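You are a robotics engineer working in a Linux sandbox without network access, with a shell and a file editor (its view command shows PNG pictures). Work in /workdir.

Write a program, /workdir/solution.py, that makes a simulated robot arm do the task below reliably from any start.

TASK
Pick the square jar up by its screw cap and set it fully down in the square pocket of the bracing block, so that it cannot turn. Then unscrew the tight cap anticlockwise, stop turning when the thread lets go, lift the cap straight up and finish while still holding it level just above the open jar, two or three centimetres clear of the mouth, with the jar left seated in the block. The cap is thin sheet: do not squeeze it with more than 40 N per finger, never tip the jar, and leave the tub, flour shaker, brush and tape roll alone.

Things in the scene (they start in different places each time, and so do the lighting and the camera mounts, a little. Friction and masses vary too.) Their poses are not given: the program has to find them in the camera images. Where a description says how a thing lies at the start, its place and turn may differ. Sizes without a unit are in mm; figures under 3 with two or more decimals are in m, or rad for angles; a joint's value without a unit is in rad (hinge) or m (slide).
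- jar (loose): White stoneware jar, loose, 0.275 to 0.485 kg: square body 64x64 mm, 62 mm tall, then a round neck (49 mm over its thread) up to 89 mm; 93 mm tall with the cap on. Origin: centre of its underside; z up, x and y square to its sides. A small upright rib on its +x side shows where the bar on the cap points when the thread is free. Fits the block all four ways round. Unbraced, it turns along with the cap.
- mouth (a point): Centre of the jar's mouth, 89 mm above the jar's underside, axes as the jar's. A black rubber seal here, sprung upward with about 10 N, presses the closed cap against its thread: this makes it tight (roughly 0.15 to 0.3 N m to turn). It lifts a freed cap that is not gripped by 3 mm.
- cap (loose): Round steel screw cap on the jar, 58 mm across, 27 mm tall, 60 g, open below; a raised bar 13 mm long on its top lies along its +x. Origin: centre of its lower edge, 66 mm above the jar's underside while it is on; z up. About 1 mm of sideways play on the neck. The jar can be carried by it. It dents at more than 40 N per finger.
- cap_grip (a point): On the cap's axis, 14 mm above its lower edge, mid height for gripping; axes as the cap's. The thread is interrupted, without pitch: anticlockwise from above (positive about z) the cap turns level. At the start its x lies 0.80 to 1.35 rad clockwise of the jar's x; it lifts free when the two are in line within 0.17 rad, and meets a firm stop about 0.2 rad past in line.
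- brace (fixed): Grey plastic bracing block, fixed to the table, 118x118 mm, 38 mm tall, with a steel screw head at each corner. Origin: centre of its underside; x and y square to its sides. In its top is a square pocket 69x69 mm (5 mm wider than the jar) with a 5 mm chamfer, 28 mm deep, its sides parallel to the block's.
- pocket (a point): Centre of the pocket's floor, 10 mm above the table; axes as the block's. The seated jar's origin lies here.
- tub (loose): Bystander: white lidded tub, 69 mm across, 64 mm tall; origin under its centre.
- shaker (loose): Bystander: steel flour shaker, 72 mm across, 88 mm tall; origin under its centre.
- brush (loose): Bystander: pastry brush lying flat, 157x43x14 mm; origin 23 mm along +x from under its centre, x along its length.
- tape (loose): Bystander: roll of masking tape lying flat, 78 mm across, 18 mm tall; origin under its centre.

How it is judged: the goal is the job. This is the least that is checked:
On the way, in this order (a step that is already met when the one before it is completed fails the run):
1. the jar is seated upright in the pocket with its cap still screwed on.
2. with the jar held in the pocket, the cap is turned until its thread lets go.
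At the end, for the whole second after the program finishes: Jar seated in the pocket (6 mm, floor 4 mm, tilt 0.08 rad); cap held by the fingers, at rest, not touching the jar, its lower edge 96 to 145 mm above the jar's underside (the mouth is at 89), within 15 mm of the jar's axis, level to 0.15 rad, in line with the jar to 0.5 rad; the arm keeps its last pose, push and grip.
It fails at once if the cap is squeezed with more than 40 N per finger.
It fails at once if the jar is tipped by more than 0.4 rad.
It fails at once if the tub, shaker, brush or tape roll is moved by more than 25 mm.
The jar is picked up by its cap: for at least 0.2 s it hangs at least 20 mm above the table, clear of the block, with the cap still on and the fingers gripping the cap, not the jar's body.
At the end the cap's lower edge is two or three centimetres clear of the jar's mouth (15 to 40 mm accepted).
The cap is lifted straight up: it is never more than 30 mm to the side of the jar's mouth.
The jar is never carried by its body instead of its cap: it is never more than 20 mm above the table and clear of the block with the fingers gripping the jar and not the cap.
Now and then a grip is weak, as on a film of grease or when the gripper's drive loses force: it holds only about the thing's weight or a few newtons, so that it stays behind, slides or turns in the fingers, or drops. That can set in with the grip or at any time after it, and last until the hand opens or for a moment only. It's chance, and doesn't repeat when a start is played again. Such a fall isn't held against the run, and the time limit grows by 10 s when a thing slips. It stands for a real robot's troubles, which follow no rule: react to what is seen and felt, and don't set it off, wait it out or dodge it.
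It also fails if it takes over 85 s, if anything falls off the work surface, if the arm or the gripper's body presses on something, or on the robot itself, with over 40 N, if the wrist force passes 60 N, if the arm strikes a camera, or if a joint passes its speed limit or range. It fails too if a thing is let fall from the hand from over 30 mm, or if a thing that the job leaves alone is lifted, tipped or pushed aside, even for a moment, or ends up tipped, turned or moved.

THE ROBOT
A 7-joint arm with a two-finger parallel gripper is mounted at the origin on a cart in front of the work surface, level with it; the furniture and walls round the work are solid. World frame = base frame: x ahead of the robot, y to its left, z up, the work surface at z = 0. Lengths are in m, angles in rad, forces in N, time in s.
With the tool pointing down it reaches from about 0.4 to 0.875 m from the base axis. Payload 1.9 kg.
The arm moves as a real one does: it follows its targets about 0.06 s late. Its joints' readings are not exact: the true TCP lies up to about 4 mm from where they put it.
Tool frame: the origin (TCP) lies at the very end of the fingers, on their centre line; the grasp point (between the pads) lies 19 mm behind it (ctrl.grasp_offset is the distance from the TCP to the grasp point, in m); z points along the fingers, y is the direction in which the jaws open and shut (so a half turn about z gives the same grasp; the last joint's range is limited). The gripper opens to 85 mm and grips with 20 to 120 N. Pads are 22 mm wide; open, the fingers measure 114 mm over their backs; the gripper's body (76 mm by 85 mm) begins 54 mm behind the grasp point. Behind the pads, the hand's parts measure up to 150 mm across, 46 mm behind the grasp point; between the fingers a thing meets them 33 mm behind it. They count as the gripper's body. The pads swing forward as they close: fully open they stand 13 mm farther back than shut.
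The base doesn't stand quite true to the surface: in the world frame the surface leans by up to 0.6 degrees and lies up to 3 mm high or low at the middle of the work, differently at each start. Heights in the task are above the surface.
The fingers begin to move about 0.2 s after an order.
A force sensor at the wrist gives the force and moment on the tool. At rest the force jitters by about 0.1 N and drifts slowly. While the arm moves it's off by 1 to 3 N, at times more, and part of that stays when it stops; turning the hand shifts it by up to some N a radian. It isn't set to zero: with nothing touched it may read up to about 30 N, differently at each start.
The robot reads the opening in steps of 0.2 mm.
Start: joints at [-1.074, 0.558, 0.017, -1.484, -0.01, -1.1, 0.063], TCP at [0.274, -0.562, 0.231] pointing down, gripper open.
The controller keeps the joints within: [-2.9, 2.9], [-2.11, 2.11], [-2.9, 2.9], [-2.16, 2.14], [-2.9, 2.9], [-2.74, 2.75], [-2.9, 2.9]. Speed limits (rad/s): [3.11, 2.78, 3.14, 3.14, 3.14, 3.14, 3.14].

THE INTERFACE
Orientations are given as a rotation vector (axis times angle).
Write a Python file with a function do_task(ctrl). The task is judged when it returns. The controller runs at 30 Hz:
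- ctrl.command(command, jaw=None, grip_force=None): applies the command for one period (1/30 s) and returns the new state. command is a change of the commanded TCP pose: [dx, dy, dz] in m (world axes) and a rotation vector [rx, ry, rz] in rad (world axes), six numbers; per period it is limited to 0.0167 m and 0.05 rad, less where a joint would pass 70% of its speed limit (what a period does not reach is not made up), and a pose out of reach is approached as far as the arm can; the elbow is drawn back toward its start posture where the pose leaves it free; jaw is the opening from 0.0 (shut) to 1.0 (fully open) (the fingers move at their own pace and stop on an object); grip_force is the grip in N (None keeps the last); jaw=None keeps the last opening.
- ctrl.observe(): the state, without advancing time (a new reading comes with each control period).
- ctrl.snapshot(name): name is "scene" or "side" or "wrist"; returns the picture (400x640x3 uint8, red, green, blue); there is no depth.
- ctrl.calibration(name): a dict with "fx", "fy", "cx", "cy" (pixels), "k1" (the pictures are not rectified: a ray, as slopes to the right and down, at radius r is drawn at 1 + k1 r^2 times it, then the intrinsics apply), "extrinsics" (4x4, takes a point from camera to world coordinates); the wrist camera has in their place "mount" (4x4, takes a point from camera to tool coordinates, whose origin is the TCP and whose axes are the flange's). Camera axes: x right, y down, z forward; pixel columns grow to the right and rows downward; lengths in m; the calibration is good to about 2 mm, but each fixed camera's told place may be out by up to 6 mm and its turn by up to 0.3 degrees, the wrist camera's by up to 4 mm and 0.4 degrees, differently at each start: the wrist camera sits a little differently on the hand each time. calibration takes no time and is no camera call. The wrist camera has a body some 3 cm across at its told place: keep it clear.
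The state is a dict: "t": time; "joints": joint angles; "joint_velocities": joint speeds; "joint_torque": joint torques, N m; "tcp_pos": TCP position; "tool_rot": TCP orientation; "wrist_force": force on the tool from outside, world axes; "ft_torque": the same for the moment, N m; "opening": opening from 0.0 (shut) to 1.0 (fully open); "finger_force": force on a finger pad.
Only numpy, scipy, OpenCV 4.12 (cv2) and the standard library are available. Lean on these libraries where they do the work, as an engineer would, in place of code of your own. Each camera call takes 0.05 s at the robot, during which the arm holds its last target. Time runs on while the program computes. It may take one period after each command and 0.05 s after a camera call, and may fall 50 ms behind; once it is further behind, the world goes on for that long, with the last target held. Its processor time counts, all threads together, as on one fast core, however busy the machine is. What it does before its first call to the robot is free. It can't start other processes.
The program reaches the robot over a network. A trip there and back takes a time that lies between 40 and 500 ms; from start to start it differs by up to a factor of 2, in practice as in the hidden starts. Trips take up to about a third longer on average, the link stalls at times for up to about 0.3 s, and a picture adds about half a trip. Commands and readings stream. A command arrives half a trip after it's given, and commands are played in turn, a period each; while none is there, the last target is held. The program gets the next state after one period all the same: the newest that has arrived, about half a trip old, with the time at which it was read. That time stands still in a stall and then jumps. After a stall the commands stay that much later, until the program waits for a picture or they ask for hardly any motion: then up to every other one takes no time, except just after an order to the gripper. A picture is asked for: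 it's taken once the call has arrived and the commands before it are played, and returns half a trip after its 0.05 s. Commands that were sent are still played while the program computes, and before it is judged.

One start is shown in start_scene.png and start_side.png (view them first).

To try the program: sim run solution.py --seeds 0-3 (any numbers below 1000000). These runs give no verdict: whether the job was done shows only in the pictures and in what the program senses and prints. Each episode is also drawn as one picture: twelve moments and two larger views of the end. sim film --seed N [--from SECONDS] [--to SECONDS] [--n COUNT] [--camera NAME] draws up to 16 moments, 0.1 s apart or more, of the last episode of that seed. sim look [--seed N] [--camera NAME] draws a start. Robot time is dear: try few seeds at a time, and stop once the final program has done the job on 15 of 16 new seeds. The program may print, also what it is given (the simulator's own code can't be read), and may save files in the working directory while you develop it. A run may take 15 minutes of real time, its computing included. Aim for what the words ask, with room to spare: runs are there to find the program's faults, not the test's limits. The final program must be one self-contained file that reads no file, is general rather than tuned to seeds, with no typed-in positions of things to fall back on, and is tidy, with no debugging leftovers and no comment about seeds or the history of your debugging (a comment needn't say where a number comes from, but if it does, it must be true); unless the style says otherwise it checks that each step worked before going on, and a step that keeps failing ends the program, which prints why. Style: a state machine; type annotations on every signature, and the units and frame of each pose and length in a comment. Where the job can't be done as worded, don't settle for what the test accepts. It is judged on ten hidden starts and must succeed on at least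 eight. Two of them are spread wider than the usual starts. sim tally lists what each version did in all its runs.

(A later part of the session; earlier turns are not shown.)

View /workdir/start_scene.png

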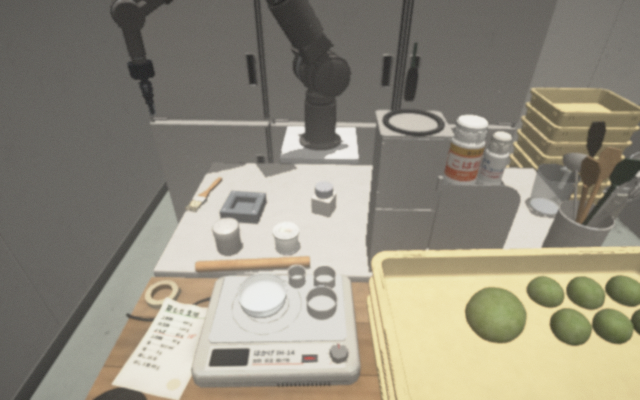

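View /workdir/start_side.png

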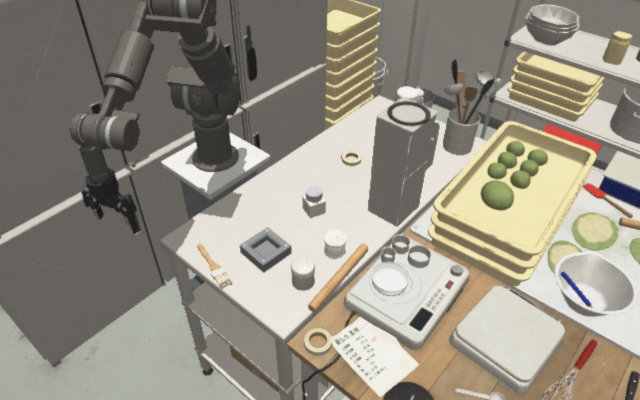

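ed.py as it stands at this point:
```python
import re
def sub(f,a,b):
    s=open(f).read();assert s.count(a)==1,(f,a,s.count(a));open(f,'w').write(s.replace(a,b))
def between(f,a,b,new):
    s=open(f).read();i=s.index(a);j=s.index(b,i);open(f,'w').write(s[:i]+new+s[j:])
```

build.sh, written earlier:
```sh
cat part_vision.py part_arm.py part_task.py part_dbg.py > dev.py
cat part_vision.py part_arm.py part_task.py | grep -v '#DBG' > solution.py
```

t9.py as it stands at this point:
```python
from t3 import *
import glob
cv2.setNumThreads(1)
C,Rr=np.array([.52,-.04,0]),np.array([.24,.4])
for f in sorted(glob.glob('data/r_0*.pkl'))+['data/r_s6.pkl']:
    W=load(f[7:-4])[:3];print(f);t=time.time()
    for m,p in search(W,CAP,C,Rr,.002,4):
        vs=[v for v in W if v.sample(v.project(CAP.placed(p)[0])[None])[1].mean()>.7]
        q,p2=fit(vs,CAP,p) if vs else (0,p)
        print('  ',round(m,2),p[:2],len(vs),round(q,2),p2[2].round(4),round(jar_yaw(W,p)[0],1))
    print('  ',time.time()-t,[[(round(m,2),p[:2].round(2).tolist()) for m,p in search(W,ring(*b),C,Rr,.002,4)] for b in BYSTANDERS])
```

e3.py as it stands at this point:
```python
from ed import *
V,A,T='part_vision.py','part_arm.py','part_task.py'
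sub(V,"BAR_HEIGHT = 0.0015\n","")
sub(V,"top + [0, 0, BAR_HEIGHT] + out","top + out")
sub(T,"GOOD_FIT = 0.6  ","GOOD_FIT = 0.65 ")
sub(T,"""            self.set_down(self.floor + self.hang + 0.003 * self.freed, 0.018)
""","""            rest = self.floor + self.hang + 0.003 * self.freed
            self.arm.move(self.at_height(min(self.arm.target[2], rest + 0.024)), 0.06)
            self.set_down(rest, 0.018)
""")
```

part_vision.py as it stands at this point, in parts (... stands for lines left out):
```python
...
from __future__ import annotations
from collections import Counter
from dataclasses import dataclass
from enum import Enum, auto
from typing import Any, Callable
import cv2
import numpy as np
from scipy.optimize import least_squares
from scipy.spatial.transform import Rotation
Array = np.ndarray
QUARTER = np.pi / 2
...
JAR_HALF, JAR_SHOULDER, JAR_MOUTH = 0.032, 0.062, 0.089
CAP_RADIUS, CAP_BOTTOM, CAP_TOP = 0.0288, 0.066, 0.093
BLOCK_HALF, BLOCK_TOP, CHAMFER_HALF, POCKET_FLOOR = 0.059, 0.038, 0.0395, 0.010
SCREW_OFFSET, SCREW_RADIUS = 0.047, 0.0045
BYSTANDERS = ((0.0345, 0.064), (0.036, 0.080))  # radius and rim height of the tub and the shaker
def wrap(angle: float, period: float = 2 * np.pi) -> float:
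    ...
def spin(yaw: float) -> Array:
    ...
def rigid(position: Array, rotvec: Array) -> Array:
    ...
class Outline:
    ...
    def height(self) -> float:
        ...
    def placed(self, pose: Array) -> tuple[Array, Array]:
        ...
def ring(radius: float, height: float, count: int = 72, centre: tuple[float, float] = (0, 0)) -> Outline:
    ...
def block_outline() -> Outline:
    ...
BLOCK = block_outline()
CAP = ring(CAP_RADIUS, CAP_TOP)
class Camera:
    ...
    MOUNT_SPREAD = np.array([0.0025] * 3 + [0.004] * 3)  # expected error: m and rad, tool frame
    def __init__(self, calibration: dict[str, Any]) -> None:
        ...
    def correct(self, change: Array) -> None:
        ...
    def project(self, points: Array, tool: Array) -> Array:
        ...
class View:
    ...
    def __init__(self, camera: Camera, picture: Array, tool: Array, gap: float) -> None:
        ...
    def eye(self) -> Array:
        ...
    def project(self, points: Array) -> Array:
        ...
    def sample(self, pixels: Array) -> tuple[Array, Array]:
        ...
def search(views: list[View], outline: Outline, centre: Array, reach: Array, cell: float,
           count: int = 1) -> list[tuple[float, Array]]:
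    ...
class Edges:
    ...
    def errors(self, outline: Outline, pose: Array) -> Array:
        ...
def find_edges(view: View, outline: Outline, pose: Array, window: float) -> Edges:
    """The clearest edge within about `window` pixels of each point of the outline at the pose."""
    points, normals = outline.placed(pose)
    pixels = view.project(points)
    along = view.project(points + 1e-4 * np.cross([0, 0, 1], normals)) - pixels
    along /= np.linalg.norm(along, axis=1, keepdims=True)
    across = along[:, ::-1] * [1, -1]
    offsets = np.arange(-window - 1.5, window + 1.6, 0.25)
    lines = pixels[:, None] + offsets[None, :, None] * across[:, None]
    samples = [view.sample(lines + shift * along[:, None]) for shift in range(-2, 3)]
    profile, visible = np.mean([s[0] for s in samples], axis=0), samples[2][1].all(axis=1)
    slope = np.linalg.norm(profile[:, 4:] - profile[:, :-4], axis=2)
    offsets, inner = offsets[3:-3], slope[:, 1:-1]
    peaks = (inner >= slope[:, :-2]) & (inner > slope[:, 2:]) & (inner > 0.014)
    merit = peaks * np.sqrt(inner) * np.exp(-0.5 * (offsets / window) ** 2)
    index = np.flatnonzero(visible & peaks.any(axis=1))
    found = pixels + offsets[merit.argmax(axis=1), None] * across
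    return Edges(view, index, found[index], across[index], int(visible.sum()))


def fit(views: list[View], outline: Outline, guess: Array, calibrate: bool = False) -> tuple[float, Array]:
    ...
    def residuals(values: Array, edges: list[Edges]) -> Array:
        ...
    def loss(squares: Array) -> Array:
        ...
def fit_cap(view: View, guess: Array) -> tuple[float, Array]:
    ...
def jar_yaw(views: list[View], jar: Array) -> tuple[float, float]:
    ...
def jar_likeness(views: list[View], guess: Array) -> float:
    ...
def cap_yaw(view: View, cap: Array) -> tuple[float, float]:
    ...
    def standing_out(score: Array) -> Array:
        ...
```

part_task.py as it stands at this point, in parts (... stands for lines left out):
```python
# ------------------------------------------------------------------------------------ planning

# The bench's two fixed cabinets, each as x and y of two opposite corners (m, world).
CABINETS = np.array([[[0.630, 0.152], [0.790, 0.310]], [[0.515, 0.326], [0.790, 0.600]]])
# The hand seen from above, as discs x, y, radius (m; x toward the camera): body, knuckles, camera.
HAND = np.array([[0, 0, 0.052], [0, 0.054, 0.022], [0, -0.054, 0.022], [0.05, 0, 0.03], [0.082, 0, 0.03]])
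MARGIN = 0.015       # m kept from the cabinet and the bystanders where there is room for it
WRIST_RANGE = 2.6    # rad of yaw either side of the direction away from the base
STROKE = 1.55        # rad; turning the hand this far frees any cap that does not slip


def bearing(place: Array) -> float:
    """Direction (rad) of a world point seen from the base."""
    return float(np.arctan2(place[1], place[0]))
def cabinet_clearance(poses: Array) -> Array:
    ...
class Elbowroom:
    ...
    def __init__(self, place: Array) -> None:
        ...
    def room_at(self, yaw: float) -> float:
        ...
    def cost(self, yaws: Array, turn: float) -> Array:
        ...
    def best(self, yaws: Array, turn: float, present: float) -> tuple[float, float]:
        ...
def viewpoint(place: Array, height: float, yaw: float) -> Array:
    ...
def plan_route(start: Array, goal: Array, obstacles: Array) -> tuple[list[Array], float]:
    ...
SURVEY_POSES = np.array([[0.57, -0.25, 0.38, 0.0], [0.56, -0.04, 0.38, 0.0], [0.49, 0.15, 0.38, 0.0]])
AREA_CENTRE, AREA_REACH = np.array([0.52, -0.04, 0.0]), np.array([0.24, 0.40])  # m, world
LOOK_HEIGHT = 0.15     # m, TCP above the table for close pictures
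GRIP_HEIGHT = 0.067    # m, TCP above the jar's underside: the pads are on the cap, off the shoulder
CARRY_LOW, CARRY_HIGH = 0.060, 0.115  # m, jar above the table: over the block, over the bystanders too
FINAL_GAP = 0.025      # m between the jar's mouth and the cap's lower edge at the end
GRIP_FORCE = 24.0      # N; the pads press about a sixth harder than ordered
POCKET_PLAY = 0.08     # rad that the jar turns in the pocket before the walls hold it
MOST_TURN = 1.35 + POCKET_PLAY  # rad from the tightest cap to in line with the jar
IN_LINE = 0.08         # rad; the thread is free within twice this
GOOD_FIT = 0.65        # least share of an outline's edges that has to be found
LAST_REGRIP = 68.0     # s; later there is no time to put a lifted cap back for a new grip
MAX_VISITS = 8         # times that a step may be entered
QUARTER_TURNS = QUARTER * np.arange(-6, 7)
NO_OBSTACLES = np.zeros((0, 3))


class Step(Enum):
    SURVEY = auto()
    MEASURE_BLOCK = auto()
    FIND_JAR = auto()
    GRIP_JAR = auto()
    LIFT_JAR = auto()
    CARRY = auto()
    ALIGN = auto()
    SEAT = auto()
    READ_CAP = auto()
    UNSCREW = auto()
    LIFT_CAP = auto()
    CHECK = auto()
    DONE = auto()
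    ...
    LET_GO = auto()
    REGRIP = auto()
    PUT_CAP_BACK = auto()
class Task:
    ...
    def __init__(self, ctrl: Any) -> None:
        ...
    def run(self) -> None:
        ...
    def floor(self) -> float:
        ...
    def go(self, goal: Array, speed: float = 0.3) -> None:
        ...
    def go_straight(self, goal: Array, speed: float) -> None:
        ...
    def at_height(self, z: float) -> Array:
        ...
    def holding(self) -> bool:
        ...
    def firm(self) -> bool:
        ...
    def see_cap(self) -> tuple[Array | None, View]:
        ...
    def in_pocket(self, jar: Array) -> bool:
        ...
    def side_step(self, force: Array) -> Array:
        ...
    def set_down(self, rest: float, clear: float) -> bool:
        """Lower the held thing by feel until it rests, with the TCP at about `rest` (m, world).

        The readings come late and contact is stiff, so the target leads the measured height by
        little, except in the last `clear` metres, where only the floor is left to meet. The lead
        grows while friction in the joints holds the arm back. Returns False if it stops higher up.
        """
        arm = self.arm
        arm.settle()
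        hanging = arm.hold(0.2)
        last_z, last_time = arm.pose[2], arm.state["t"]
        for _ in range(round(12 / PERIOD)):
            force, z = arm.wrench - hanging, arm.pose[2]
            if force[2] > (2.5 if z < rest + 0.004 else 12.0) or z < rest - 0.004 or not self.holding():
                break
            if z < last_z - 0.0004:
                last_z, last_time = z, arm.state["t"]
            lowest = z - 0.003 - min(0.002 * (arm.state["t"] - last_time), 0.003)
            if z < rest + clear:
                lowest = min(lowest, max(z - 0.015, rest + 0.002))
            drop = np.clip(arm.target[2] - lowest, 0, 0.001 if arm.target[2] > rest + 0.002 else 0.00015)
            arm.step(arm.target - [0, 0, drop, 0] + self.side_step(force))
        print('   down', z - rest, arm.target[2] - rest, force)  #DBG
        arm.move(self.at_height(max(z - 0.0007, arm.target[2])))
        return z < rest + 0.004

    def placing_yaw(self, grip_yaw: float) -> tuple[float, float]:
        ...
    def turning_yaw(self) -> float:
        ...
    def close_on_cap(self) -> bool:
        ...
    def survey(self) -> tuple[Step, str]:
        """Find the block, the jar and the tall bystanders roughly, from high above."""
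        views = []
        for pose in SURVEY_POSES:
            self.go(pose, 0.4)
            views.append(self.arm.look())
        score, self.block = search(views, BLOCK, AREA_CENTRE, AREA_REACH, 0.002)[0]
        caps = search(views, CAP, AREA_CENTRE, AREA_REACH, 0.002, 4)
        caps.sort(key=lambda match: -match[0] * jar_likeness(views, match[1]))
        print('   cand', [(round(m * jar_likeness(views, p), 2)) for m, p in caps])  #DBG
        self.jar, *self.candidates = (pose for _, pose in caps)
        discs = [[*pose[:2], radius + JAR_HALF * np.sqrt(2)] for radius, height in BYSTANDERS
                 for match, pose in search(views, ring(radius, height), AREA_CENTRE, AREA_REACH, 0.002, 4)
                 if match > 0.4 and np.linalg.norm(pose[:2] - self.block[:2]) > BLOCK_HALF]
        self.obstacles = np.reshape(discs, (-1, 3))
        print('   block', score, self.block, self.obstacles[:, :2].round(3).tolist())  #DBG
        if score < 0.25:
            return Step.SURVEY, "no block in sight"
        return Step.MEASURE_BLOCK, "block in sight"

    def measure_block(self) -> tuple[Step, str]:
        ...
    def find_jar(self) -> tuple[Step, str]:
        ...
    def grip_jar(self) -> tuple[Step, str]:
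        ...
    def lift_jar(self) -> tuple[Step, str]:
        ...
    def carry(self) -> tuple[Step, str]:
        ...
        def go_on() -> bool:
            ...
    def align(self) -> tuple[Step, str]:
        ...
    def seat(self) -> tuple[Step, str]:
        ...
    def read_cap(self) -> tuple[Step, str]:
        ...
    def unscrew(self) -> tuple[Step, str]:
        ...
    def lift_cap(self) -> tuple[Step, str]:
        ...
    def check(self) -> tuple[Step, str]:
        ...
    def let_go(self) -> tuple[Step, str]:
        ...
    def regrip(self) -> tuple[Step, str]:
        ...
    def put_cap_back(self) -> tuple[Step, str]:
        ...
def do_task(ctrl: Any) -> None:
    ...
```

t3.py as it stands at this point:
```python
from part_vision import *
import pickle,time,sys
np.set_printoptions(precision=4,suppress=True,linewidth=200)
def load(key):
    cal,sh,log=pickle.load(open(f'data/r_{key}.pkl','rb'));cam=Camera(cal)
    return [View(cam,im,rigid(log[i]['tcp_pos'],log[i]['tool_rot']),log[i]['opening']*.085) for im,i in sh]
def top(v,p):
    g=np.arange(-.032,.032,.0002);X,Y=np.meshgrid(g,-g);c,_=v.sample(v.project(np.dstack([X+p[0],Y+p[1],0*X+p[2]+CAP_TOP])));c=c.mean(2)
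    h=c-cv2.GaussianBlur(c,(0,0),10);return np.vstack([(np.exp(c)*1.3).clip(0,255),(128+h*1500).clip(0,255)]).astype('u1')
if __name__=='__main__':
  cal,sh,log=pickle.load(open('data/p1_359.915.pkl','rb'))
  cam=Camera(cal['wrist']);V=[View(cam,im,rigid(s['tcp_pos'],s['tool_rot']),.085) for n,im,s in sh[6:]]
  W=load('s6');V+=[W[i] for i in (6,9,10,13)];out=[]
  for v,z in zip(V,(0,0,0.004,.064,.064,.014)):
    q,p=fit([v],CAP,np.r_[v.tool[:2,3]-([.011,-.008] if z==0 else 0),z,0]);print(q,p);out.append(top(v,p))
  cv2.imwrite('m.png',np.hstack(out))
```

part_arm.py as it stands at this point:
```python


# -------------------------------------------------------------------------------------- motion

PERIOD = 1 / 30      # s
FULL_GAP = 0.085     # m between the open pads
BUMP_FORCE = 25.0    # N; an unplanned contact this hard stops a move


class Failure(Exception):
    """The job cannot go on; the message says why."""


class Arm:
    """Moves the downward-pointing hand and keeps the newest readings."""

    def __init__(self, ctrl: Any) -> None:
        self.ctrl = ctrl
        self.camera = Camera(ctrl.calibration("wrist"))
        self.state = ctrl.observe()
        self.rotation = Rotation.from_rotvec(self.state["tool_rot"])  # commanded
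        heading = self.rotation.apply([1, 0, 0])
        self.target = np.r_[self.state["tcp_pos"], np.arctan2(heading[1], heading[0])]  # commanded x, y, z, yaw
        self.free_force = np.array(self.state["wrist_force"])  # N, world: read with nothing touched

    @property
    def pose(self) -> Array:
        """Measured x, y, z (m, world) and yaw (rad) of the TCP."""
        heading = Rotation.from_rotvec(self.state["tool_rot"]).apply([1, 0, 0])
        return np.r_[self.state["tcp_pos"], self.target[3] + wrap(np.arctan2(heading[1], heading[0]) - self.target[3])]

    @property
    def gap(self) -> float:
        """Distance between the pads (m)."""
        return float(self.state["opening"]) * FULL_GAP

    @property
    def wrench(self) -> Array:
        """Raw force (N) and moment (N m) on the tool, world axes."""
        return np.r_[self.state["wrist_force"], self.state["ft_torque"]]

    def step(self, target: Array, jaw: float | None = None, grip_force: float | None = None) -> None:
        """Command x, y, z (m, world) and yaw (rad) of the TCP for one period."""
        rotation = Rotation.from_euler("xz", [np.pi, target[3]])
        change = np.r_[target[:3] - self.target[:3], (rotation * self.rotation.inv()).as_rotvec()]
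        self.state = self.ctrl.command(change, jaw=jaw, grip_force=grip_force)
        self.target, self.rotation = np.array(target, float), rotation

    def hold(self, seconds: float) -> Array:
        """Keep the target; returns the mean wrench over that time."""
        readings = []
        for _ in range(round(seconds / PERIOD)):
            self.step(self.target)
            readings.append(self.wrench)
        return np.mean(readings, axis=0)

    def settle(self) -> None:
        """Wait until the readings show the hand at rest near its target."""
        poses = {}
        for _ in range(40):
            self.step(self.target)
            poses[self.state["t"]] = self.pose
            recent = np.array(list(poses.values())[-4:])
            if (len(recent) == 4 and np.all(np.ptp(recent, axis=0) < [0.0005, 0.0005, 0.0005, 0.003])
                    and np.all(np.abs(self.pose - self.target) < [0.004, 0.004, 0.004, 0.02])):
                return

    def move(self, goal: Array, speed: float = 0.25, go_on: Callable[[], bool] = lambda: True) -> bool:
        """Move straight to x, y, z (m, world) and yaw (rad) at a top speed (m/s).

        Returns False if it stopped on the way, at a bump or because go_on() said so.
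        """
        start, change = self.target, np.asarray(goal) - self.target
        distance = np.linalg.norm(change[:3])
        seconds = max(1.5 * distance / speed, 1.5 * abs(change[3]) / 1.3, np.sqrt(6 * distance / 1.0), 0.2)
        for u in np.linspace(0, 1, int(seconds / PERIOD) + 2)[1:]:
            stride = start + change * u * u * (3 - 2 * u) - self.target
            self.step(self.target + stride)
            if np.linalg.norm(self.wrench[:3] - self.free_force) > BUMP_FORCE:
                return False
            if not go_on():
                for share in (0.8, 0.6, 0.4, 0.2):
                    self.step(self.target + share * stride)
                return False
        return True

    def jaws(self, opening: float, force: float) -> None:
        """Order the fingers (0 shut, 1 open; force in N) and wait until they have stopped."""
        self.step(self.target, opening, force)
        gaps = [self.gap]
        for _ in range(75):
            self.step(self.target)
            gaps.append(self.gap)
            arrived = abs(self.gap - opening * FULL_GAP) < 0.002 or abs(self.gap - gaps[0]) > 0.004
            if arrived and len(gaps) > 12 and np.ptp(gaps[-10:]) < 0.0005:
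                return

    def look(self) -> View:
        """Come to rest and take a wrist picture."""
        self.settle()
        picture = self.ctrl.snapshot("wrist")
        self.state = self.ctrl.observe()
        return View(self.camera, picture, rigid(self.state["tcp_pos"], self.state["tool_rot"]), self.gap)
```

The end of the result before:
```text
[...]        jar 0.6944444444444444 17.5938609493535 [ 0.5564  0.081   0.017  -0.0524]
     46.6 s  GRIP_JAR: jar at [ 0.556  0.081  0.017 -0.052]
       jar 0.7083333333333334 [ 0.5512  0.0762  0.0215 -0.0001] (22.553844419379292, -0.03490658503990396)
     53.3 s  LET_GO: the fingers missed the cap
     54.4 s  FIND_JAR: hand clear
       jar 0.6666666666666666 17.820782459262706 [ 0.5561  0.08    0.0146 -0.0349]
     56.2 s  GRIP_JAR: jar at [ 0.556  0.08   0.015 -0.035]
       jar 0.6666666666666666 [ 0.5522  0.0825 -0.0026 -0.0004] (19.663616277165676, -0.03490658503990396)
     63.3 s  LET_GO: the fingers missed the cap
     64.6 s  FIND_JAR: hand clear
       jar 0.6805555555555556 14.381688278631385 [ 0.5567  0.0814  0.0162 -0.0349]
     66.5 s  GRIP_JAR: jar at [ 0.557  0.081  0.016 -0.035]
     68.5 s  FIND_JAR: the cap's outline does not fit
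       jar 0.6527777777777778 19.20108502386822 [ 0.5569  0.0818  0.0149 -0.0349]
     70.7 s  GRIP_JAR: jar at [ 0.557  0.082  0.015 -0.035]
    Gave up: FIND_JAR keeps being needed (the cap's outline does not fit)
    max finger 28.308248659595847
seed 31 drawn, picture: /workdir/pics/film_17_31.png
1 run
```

```bash
cd /workdir; python3 plot.py 00237 700 900; python3 -c "
import cv2;a=cv2.imread('m2.png');cv2.imwrite('m2.png',a[800:2000])"; sim film --seed 31 --from 29.3 --to 31 --n 12 --camera side
```

View /workdir/m2.png

View /workdir/pics/part_2_31.png

```text
picture: /workdir/pics/part_2_31.png
```

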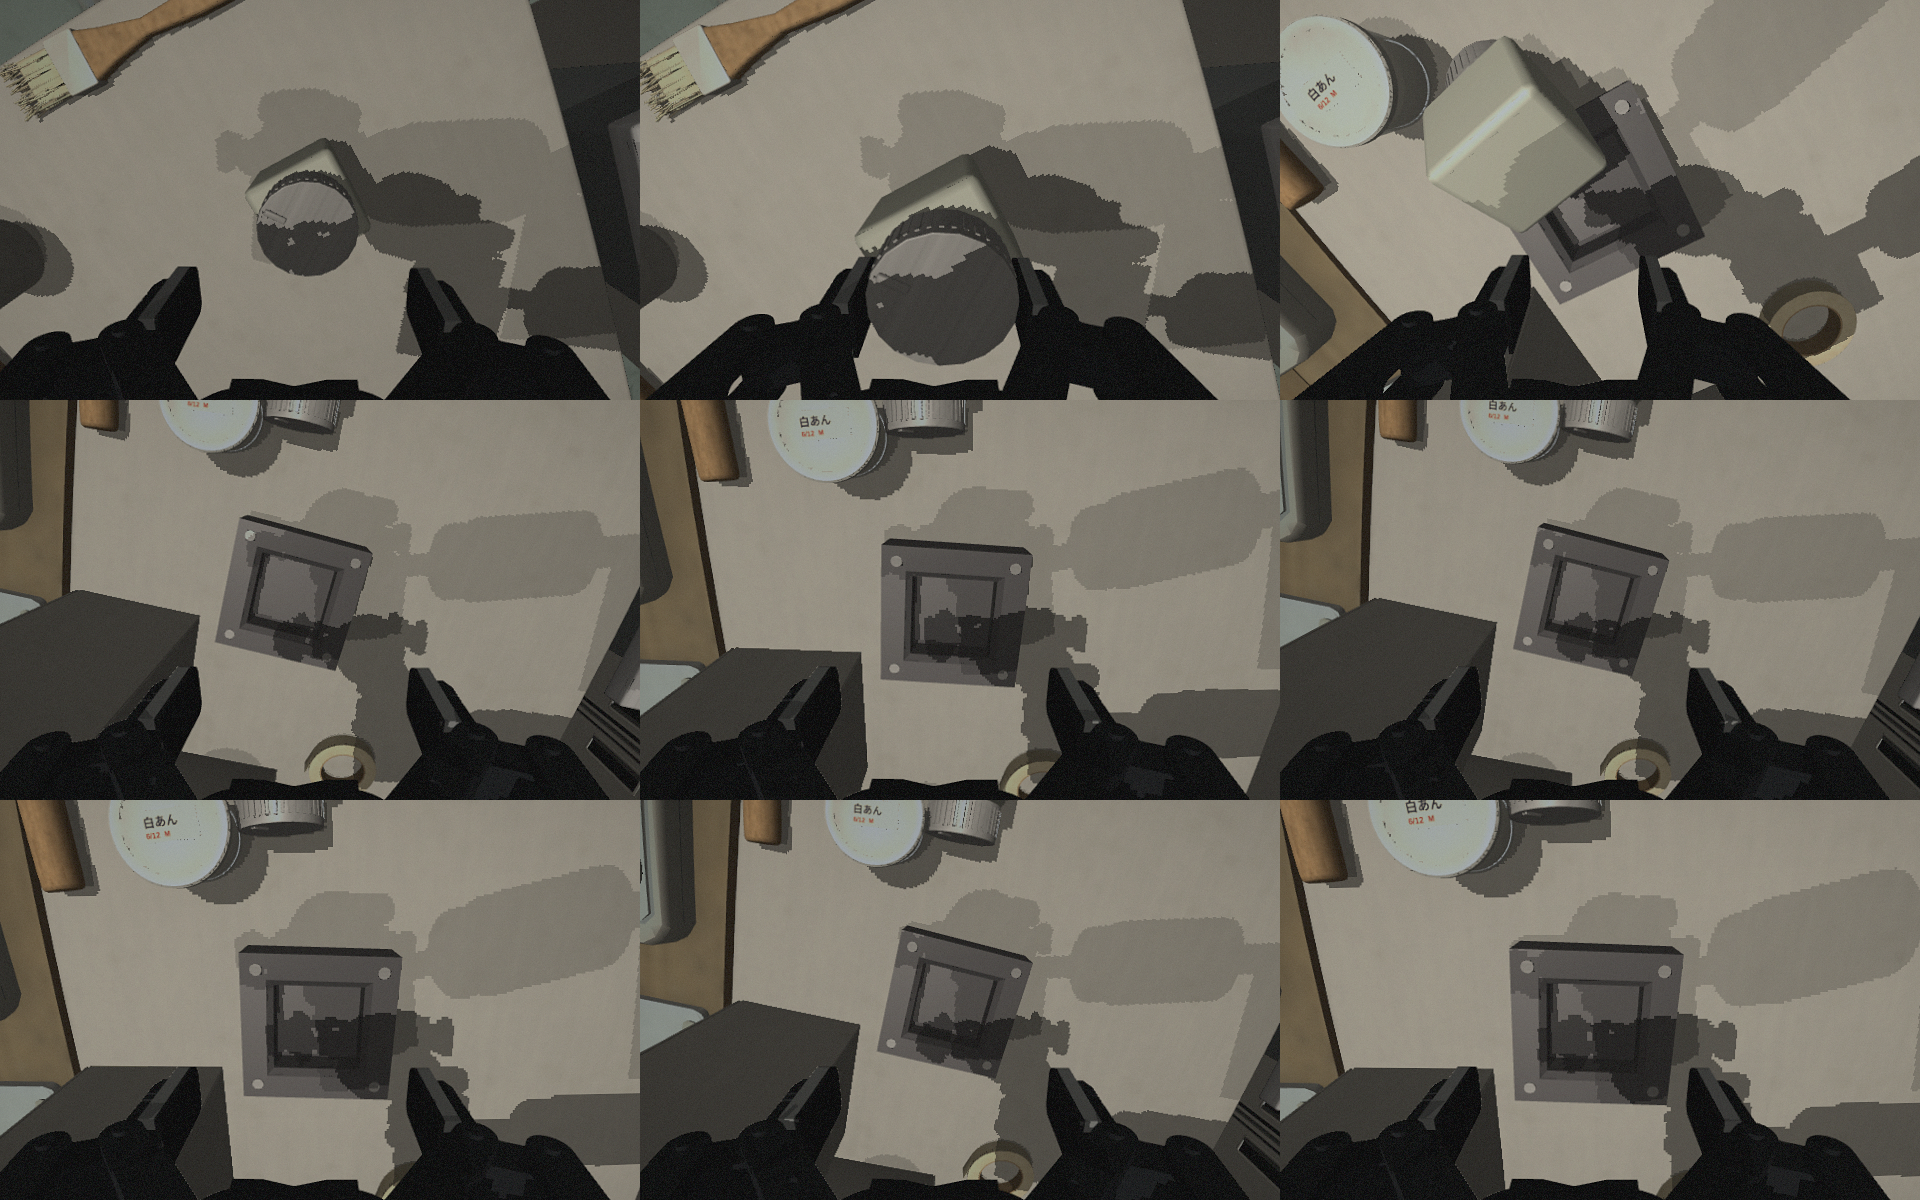

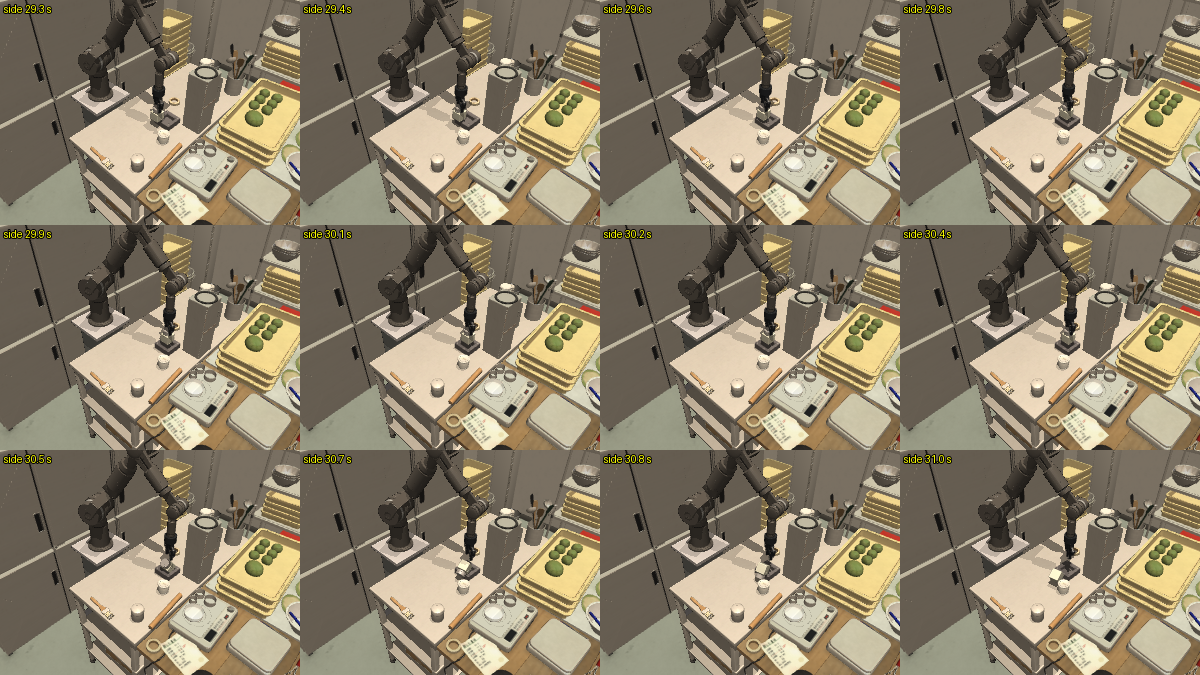

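```bash
cd /workdir; cat > t10.py <<'E'
from t3 import *
import glob
cv2.setNumThreads(1)
C,Rr=np.array([.52,-.04,0]),np.array([.24,.4])
for f in sorted(glob.glob('data/r_0*.pkl')):
    W=load(f[7:-4]);b=fit(W[3:5],BLOCK,search(W[:3],BLOCK,C,Rr,.002)[0][1],True);o=[]
    caps=[round(m*jar_likeness(W[:3],p),2) for m,p in search(W[:3],CAP,C,Rr,.002,4)]
    for v in W[5:]:
        z=v.tool[2,3];o.append(round(max(fit_cap(v,np.r_[v.tool[:2,3],g,0])[0] for g in ((0,.035) if z>.134 and v.clear.mean()<2 else ())+((z-.067,) if z<.17 else ())),2))
    print(f[7:-4],round(b[0],2),caps,o)
E
python3 t10.py; cat > e5.py <<'E'
from ed import *
V,A,T='part_vision.py','part_arm.py','part_task.py'
sub(V,"""    peaks = (inner >= slope[:, :-2]) & (inner > slope[:, 2:]) & (inner > 0.014)
""","""    slant = np.linalg.norm(samples[3][0] - samples[1][0], axis=2)[:, 3:-3] / 2  # slope along the outline
    peaks = (inner >= slope[:, :-2]) & (inner > slope[:, 2:]) & (inner > 0.014) & (slant < 0.4 * inner + 0.004)
""")
sub(T,"max(z - 0.015, rest + 0.002)","max(z - 0.008, rest + 0.002)")
E
python3 e5.py; echo; python3 t10.py
```

```text
00236 0.99 [1.58, 0.07, 0.03, 0.04] [0.97, 0.96, 0.95, 1.0, 1.0, 0.98, 0.93]

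00236 0.96 [1.23, 0.07, 0.01, 0.02] [0.83, 0.9, 0.9, 0.86, 0.97, 0.93, 0.93]
Traceback (most recent call last):
  File "/workdir/t10.py", line 6, in <module>
    W=load(f[7:-4]);b=fit(W[3:5],BLOCK,search(W[:3],BLOCK,C,Rr,.002)[0][1],True);o=[]
  File "/workdir/t3.py", line 6, in load
    return [View(cam,im,rigid(log[i]['tcp_pos'],log[i]['tool_rot']),log[i]['opening']*.085) for im,i in sh]
                              ~~~^^^
IndexError: list index out of range
Traceback (most recent call last):
  File "/workdir/t10.py", line 6, in <module>
    W=load(f[7:-4]);b=fit(W[3:5],BLOCK,search(W[:3],BLOCK,C,Rr,.002)[0][1],True);o=[]
  File "/workdir/t3.py", line 6, in load
    return [View(cam,im,rigid(log[i]['tcp_pos'],log[i]['tool_rot']),log[i]['opening']*.085) for im,i in sh]
                              ~~~^^^
IndexError: list index out of range
```

```bash
cd /workdir; sed -i 's/;cam=Camera(cal)$/;cam=Camera(cal);log=log+log[-1:]/' t3.py; python3 t10.py; sed -i 's/slant < 0.4 \* inner + 0.004/slant < 0.6 * inner + 0.004/' part_vision.py; echo; python3 t10.py;  sed -i 's/slant < 0.6 \* inner + 0.004/slant < 99 * inner + 0.004/' part_vision.py; echo; python3 t10.py
```

```text
00236 0.96 [1.23, 0.07, 0.01, 0.02] [0.83, 0.9, 0.9, 0.86, 0.97, 0.93, 0.93]
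00237 0.94 [0.2, 0.15, 0.05, 0.03] [0.85, 0.96, 0.93, 0.42, 0.44, 0.46, 0.49, 0.5, 0.42, 0.38, 0.43, 0.44, 0.4, 0.35, 0.46, 0.42, 0.44, 0.42]
00241 0.93 [1.36, 0.16, 0.04, 0.04] [0.9, 0.27, 0.93, 0.97, 0.98, 0.97, 0.93, 0.93, 0.95, 0.94, 0.96, 0.93, 0.94]
00250 0.98 [0.92, 0.04, 0.06, 0.03] [0.14, 0.96, 0.93, 0.93, 0.97, 0.98, 0.97]
00277 0.95 [0.08, 0.59, 0.02, 0.05] [0.96, 0.88, 0.74, 0.47, 0.64, 0.97, 0.92, 0.95, 0.9, 0.95, 0.93, 0.92, 0.99, 0.95, 0.85, 0.87]
00287 0.97 [0.13, 0.0, 0.37, 0.02] [1.0, 0.96, 0.96, 0.95, 0.91, 0.9, 0.91, 0.93]
00289 0.97 [0.56, 0.02, 0.01, 0.01] [0.93, 0.96, 0.92, 0.97, 0.95, 0.97, 1.0]
00293 0.9 [0.72, 0.04, 0.03, 0.04] [0.92, 0.93, 0.93, 0.9, 0.95, 0.9, 0.94, 0.95, 0.95, 0.94, 0.93, 0.92, 0.92]
00321 0.85 [0.43, 0.15, 0.05, 0.03] [0.86, 0.89, 0.95, 0.95, 0.9, 0.92, 0.9]
00351 0.98 [0.58, 0.08, 0.01, 0.01] [0.92, 0.82, 0.98, 1.0, 0.93, 0.92, 0.76]

00236 0.97 [1.39, 0.07, 0.03, 0.04] [0.94, 0.94, 0.97, 0.92, 0.98, 0.95, 0.95]
00237 0.95 [0.17, 0.21, 0.07, 0.02] [0.92, 0.97, 0.95, 0.46, 0.57, 0.5, 0.51, 0.58, 0.49, 0.51, 0.53, 0.53, 0.5, 0.44, 0.51, 0.51, 0.49, 0.51]
00241 0.93 [1.45, 0.2, 0.04, 0.07] [0.93, 0.32, 0.95, 0.97, 1.0, 0.97, 0.97, 0.97, 0.95, 0.96, 0.97, 0.92, 0.94]
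00250 0.98 [0.89, 0.04, 0.06, 0.03] [0.15, 0.97, 0.93, 0.95, 0.98, 0.98, 0.97]
00277 0.96 [0.24, 0.67, 0.03, 0.04] [0.99, 0.92, 0.82, 0.51, 0.72, 0.97, 0.93, 0.98, 0.93, 0.95, 0.97, 0.92, 0.99, 0.97, 0.88, 0.88]
00287 0.98 [0.17, 0.02, 0.38, 0.02] [1.0, 0.96, 0.99, 0.95, 0.91, 0.95, 0.93, 0.92]
00289 0.97 [0.7, 0.02, 0.0, 0.02] [0.97, 0.99, 0.95, 0.97, 0.98, 0.98, 1.0]
00293 0.92 [0.78, 0.03, 0.04, 0.04] [0.96, 0.93, 0.95, 0.95, 0.95, 0.93, 0.99, 0.97, 0.95, 0.97, 0.97, 0.97, 0.97]
00321 0.87 [0.48, 0.2, 0.05, 0.04] [0.9, 0.94, 0.98, 0.95, 0.92, 0.92, 0.93]
00351 0.98 [0.67, 0.09, 0.02, 0.03] [0.94, 0.92, 0.98, 1.0, 0.95, 0.93, 0.86]

00236 0.99 [1.58, 0.07, 0.03, 0.04] [0.97, 0.96, 0.95, 1.0, 1.0, 0.98, 0.93]
00237 0.98 [0.23, 0.32, 0.07, 0.03] [0.94, 0.99, 0.96, 0.56, 0.69, 0.61, 0.69, 0.69, 0.71, 0.67, 0.69, 0.71, 0.65, 0.62, 0.71, 0.71, 0.68, 0.56]
00241 0.95 [1.61, 0.19, 0.05, 0.05] [0.99, 0.36, 0.97, 0.97, 1.0, 0.98, 0.95, 0.99, 0.97, 0.99, 0.99, 0.97, 0.94]
00250 0.99 [0.96, 0.05, 0.08, 0.04] [0.18, 0.99, 0.93, 0.93, 0.95, 0.98, 0.97]
00277 0.97 [0.32, 0.85, 0.03, 0.05] [0.99, 0.92, 0.9, 0.72, 0.9, 1.0, 0.98, 1.0, 0.97, 0.95, 0.99, 0.93, 0.99, 0.97, 0.87, 0.87]
00287 0.99 [0.25, 0.03, 0.41, 0.02] [1.0, 0.97, 0.99, 0.97, 0.95, 0.93, 0.93, 0.95]
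00289 0.98 [0.77, 0.01, 0.01, 0.03] [0.99, 1.0, 0.97, 0.97, 0.97, 0.98, 1.0]
00293 0.95 [0.86, 0.05, 0.06, 0.06] [0.99, 0.94, 0.98, 0.93, 0.97, 0.97, 1.0, 1.0, 0.97, 0.99, 0.97, 0.95, 0.97]
00321 0.92 [0.55, 0.22, 0.04, 0.05] [0.94, 0.97, 0.96, 0.95, 0.97, 0.93, 0.95]
00351 0.98 [0.7, 0.09, 0.02, 0.04] [0.96, 0.94, 1.0, 1.0, 0.93, 0.93, 0.86]
```

```bash
cd /workdir; sed -i 's/slant < 99 \* inner + 0.004/slant < 0.6 * inner + 0.004/' part_vision.py; sed -i 's/GOOD_FIT = 0.65 /GOOD_FIT = 0.7  /' part_task.py; cat > t11.py <<'E'
from t3 import *
C,Rr=np.array([.52,-.04,0]),np.array([.24,.4])
W=load('00237')[:3]
for m,p in search(W,CAP,C,Rr,.002,4):
    vs=[v for v in W if v.sample(v.project(CAP.placed(p)[0])[None])[1].mean()>.7]
    print(round(m,2),p,len(vs),fit(vs,CAP,p),jar_yaw(W,p),jar_likeness(W,p))
def cover(poses):
    V=[View(W[0].camera,np.zeros((400,640,3),'u1'),rigid(p[:3],Rotation.from_euler('xz',[np.pi,p[3]]).as_rotvec()),.085) for p in poses]
    for x in np.arange(.72,.29,-.03):
        print('%.2f'%x,''.join(str(sum(v.sample(v.project(CAP.placed(np.array([x,y,0,0]))[0])[None])[1].mean()>.9 for v in V)) for y in np.arange(.36,-.41,-.02)))
cover(np.array([[0.57, -0.25, 0.38, 0.0], [0.56, -0.04, 0.38, 0.0], [0.49, 0.15, 0.38, 0.0]]));print()
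cover(np.array([[0.47, -0.26, 0.42, 0.0], [0.57, -0.09, 0.42, 0.0], [0.47, 0.12, 0.42, 0.0]]))
cv2.imwrite('m.png',np.hstack([(np.exp(v.image)*(.6+.7*v.clear[...,None]))[...,::-1].clip(0,255).astype('u1') for v in W]))
E
python3 t11.py
```

View /workdir/m.png

```text
0.62 [ 0.67  -0.294  0.     0.   ] 2 (0.5763888888888888, array([ 0.669 , -0.2876, -0.0039,  0.0651])) (1.700581882875533, 0.29670597283903266) 0.2825953592079033
0.42 [ 0.4   -0.234  0.     0.   ] 2 (0.5625, array([ 0.3979, -0.2309,  0.0049, -0.1146])) (5.142328932633642, 0.034906585039886195) 0.3667142405477919
0.4 [0.472 0.264 0.    0.   ] 2 (0.3680555555555556, array([ 0.4736,  0.2713, -0.0309, -0.0057])) (1.9448548980272624, -0.4188790204786521) 0.025138014302010014
0.38 [ 0.634 -0.038  0.     0.   ] 3 (0.41262135922330095, array([ 0.6335, -0.0423, -0.021 , -0.0019])) (1.417848470689361, -0.4537856055185383) 0.048733771806739434
0.72 000000000000000000000000000000000000000
0.69 000001111111111222222222222222222222221
0.66 000011111111111222222222222222222222221
0.63 110011111111112222223333333322222222222
0.60 111222222222223333333333333332222222222
0.57 111222222222233333333333333332222222222
0.54 111222222222233333333333333332222222222
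0.51 112222222222233333333333333333222222222
0.48 112222222222333333333333333333222222222
0.45 122222222111223333222222222222222221111
0.42 122222111112222322222222112222211221111
0.39 111011111112211211112222112222211111111
0.36 100000111111111111111112112222221110001
0.33 000000111111111111111111022222221110000
0.30 000000111111112111111111211122222111000

0.72 000000111000000000000000000000000000011
0.69 000001111111111111111111111111111111111
0.66 000001111111111111111111111111111111111
0.63 000011111111111111111111111111111111111
0.60 111122222222223333333333333333332222222
0.57 111122222222233333333333333333332222222
0.54 111222222222233333333333333333332222222
0.51 111222222222233333333333333333333222222
0.48 112222222222333333333333333333333222222
0.45 112222222221222233333333333322222322222
0.42 112222221112222223333333333222222212222
0.39 122222111112222223333333333222222211112
0.36 122111111112222223333333333222222221111
0.33 000000111122222222111111233222222221000
0.30 000000111122222121111111122322222222000
```

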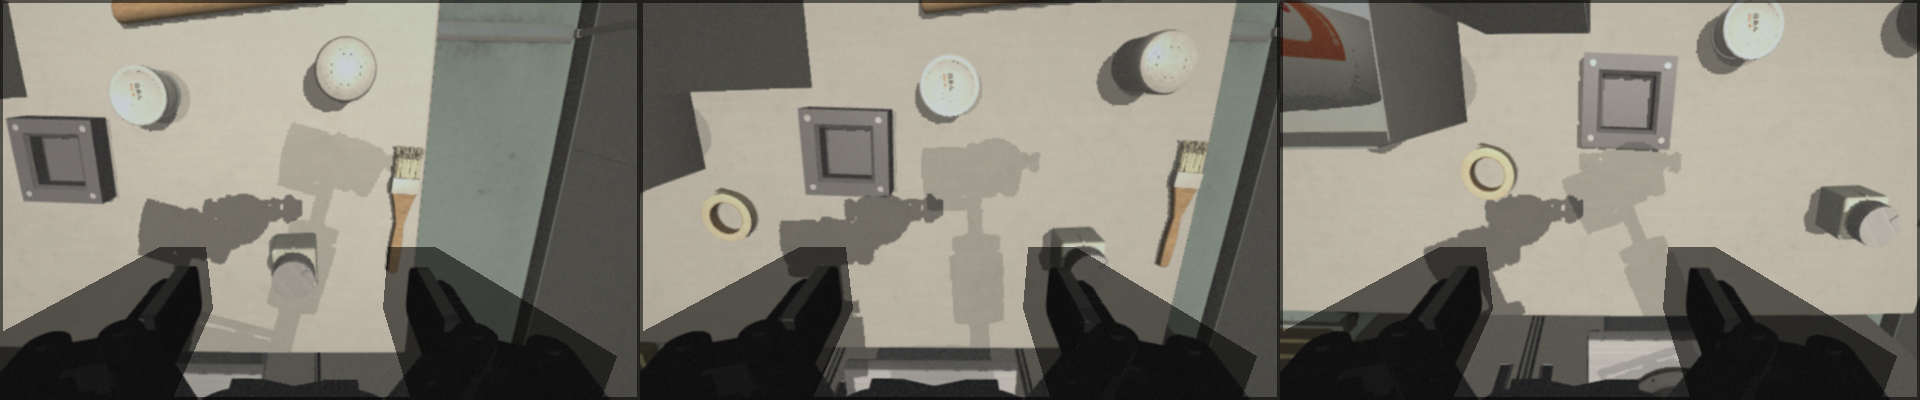

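```bash
cd /workdir; cat > e6.py <<'E'
from ed import *
V,A,T='part_vision.py','part_arm.py','part_task.py'
sub(T,"[[0.57, -0.25, 0.38, 0.0], [0.56, -0.04, 0.38, 0.0], [0.49, 0.15, 0.38, 0.0]]","[[0.47, -0.26, 0.41, 0.0], [0.57, -0.08, 0.41, 0.0], [0.47, 0.12, 0.41, 0.0]]")
sub(T,"""        caps = search(views, CAP, AREA_CENTRE, AREA_REACH, 0.002, 4)
""","""        caps = [match for match in search(views, CAP, AREA_CENTRE, AREA_REACH, 0.002, 5)
                if np.linalg.norm(match[1][:2]) > LEAST_REACH]
""")
sub(T,"> 0.39]","> LEAST_REACH + 0.04]")
sub(T,"WRIST_RANGE =","LEAST_REACH = 0.35   # m from the base's axis; nothing nearer can be worked on\nWRIST_RANGE =")
sub(A,"""< [0.004, 0.004, 0.004, 0.02])):
                return
""","""< [0.004, 0.004, 0.004, 0.02])):
                return
        if np.linalg.norm(self.pose[:3] - self.target[:3]) > 0.01:  # the controller cut the move short
            self.target = np.r_[self.pose[:3], self.target[3]]
""")
E
python3 e6.py; sh build.sh
inj(){ (cat dev.py; echo "FAULTS=$2"; cat part_inj.py; echo "$3") > inj.py; sim run inj.py --seeds $1 | grep -v -e '   block'| cut -c1-150; }
inj 31 "[('carry',25,'ff',20),('check',2,'drop',10)]"
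inj 32 "[]" "cap_yaw=lambda v,c:(0.,0.)"
```

```text
seed 31: ran (84.31 s, 1.88 s of it while the program computed)
  peaks (forces smoothed over 0.04 s; joint_speed as a share of its limit): {'wrist_N': 17.36, 'joint_speed': 0.35}
  printed:
    key 00237
      0.0 s  SURVEY: start
       cand [0.25, 0.18, 0.08, 0.05, 0.01]
      8.6 s  MEASURE_BLOCK: block in sight
     15.5 s  FIND_JAR: block at [0.552 0.105 0.003 1.533]
       jar 0.5833333333333334 5.339873677095858 [ 0.6643 -0.3028  0.0006  0.6807]
       jar 0.6 3.3723495968982307 [ 0.607  -0.2507  0.0013 -0.2269]
     19.1 s  FIND_JAR: no jar there
       jar 0.9166666666666666 10.937364045966433 [ 0.4024 -0.2252 -0.0015  0.0349]
     21.9 s  GRIP_JAR: jar at [ 0.402 -0.225 -0.002  0.035]
       jar 0.9444444444444444 [ 0.4027 -0.2261 -0.0005  0.0001] (12.107481222556606, 0.034906585039886195)
     26.7 s  LIFT_JAR: cap gripped
       cap 0.9836065573770492 [ 0.0018 -0.0017 -0.0676  2.3136]
       weight 4.817000598928443
     28.9 s  CARRY: the jar hangs from the cap, 4.8 N
       route [array([ 0.5522,  0.1054,  0.1308, -2.3824])] 0.05758092319993399
    INJECT ('carry', 25, 'ff', 20)
       down -0.0024316128301517387 -0.005145281165538834 [ 0.5302  1.066   4.4903  0.1924 -0.05   -0.0129]
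     40.9 s  LET_GO: the grip gave way or the jar bumped into something
     42.8 s  FIND_JAR: hand clear
       jar 0.9305555555555556 7.2916864570030455 [ 0.4406 -0.1444 -0.0013  0.0175]
     44.8 s  GRIP_JAR: jar at [ 0.441 -0.144 -0.001  0.017]
       jar 0.9583333333333334 [ 0.4423 -0.1429  0.      0.0004] (9.989513565095855, 0.017453292519943098)
     49.6 s  LIFT_JAR: cap gripped
       cap 0.95 [ 0.0011 -0.0023 -0.0673  2.3234]
       weight 5.035887442781082
     51.9 s  CARRY: the jar hangs from the cap, 5.0 N
       route [array([ 0.5522,  0.1054,  0.1306, -2.3715])] 0.015721722142107847
     54.0 s  ALIGN: over the pocket
       cap 0.967741935483871 [ 0.0011 -0.0024 -0.0705  2.3702]
       yaw 8.69841097653908 -0.03245961115384599
     56.0 s  SEAT: turned by 0.03 rad
       down 5.788900333437985e-05 -0.002701306296219369 [0.027  0.191  5.805  0.0782 0.04   0.0076]
     62.7 s  READ_CAP: the jar rests on the pocket's floor
       cap 0.9508196721311475 [ 0.0012 -0.0023 -0.0705  2.3399]
       marks [(7.4, 0.59), (13.7, 0.56), (19.3, 0.56)]
     63.3 s  UNSCREW: 1.05 rad to go
     66.7 s  READ_CAP: turned by 1.05 rad
       cap 0.967741935483871 [ 0.0025  0.0001 -0.0709  1.2841]
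       marks [(30.4, 0.07), (15.0, 0.03), (21.0, 0.03)]
     67.8 s  LIFT_CAP: the cap is in line with the jar to 0.01 rad
       load 0.9245410067967932 [-0.7961 -0.4465 -0.9691 -0.1137  0.1158  0.1911]
     71.0 s  CHECK: cap lifted
    INJECT ('check', 2, 'drop', 10)
       cap 0.42592592592592593 [ 0.0027  0.0107 -0.0667  1.2847]
       load 0.1645525785118327
     72.6 s  PUT_CAP_BACK: the cap is not in the fingers
     75.0 s  REGRIP: cap back on the jar
       cap 0.9722222222222222 [ 0.0003  0.0008 -0.0755  1.291 ]
       seat [-0.0015  0.0027  0.0121 -1.5334]
     78.6 s  LIFT_CAP: cap gripped
       load 0.867637261344403 [-1.2995 -0.3626 -0.9441 -0.0906  0.1703  0.0127]
     81.3 s  CHECK: cap lifted
       cap 0.9838709677419355 [ 0.0021  0.0011 -0.0694  1.2912]
       load 0.574127219891629
     82.6 s  DONE: the cap is held 24 mm above the mouth
    max finger 35.83076409995556
seed 31 drawn, picture: /workdir/pics/film_18_31.png
1 run
seed 32: ran (51.9 s, 1.53 s of it while the program computed)
  peaks (forces smoothed over 0.04 s; joint_speed as a share of its limit): {'wrist_N': 16.55, 'joint_speed': 0.35}
  printed:
    key 00301
      0.0 s  SURVEY: start
       cand [1.05, 0.16, 0.12, 0.05, 0.01]
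      8.7 s  MEASURE_BLOCK: block in sight
     15.5 s  FIND_JAR: block at [0.478 0.11  0.004 1.352]
       jar 0.9027777777777778 18.85100439884166 [ 0.4984 -0.1629  0.0026  0.2967]
     18.3 s  GRIP_JAR: jar at [ 0.498 -0.163  0.003  0.297]
       jar 0.9861111111111112 [ 0.499  -0.1629  0.0036  0.0022] (20.202538285500818, 0.29670597283903266)
     23.0 s  LIFT_JAR: cap gripped
       cap 0.9661016949152542 [-0.0001 -0.0006 -0.0681  1.8363]
       weight 4.188089864103729
     25.0 s  CARRY: the jar hangs from the cap, 4.2 N
       route [array([ 0.4784,  0.1101,  0.1323, -2.3514])] 0.07405176181989598
     27.1 s  ALIGN: over the pocket
       cap 0.9830508474576272 [-0.0003 -0.0005 -0.0681  2.3516]
       yaw 9.297263462824084 -0.008019595070627883
     28.8 s  SEAT: turned by 0.01 rad
       down -0.0008356068453486132 -0.0036087767879241783 [ 0.4496 -0.5148  2.8109 -0.0497 -0.0334 -0.0003]
     36.1 s  READ_CAP: the jar rests on the pocket's floor
       cap 0.9661016949152542 [-0.0004 -0.0005 -0.068   2.345 ]
     36.8 s  UNSCREW: turning by feel
     45.3 s  LIFT_CAP: the cap met its stop and was turned back into line
       load 0.7548713353201872 [-0.234   0.2183 -0.8139 -0.037   0.0225 -0.0129]
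     49.2 s  CHECK: cap lifted
       cap 0.9830508474576272 [ 0.0003 -0.0008 -0.0682  1.204 ]
       load 0.5933228781070303
     50.3 s  DONE: the cap is held 26 mm above the mouth
    max finger 28.901735809631646
seed 32 drawn, picture: /workdir/pics/film_19_32.png
1 run
```

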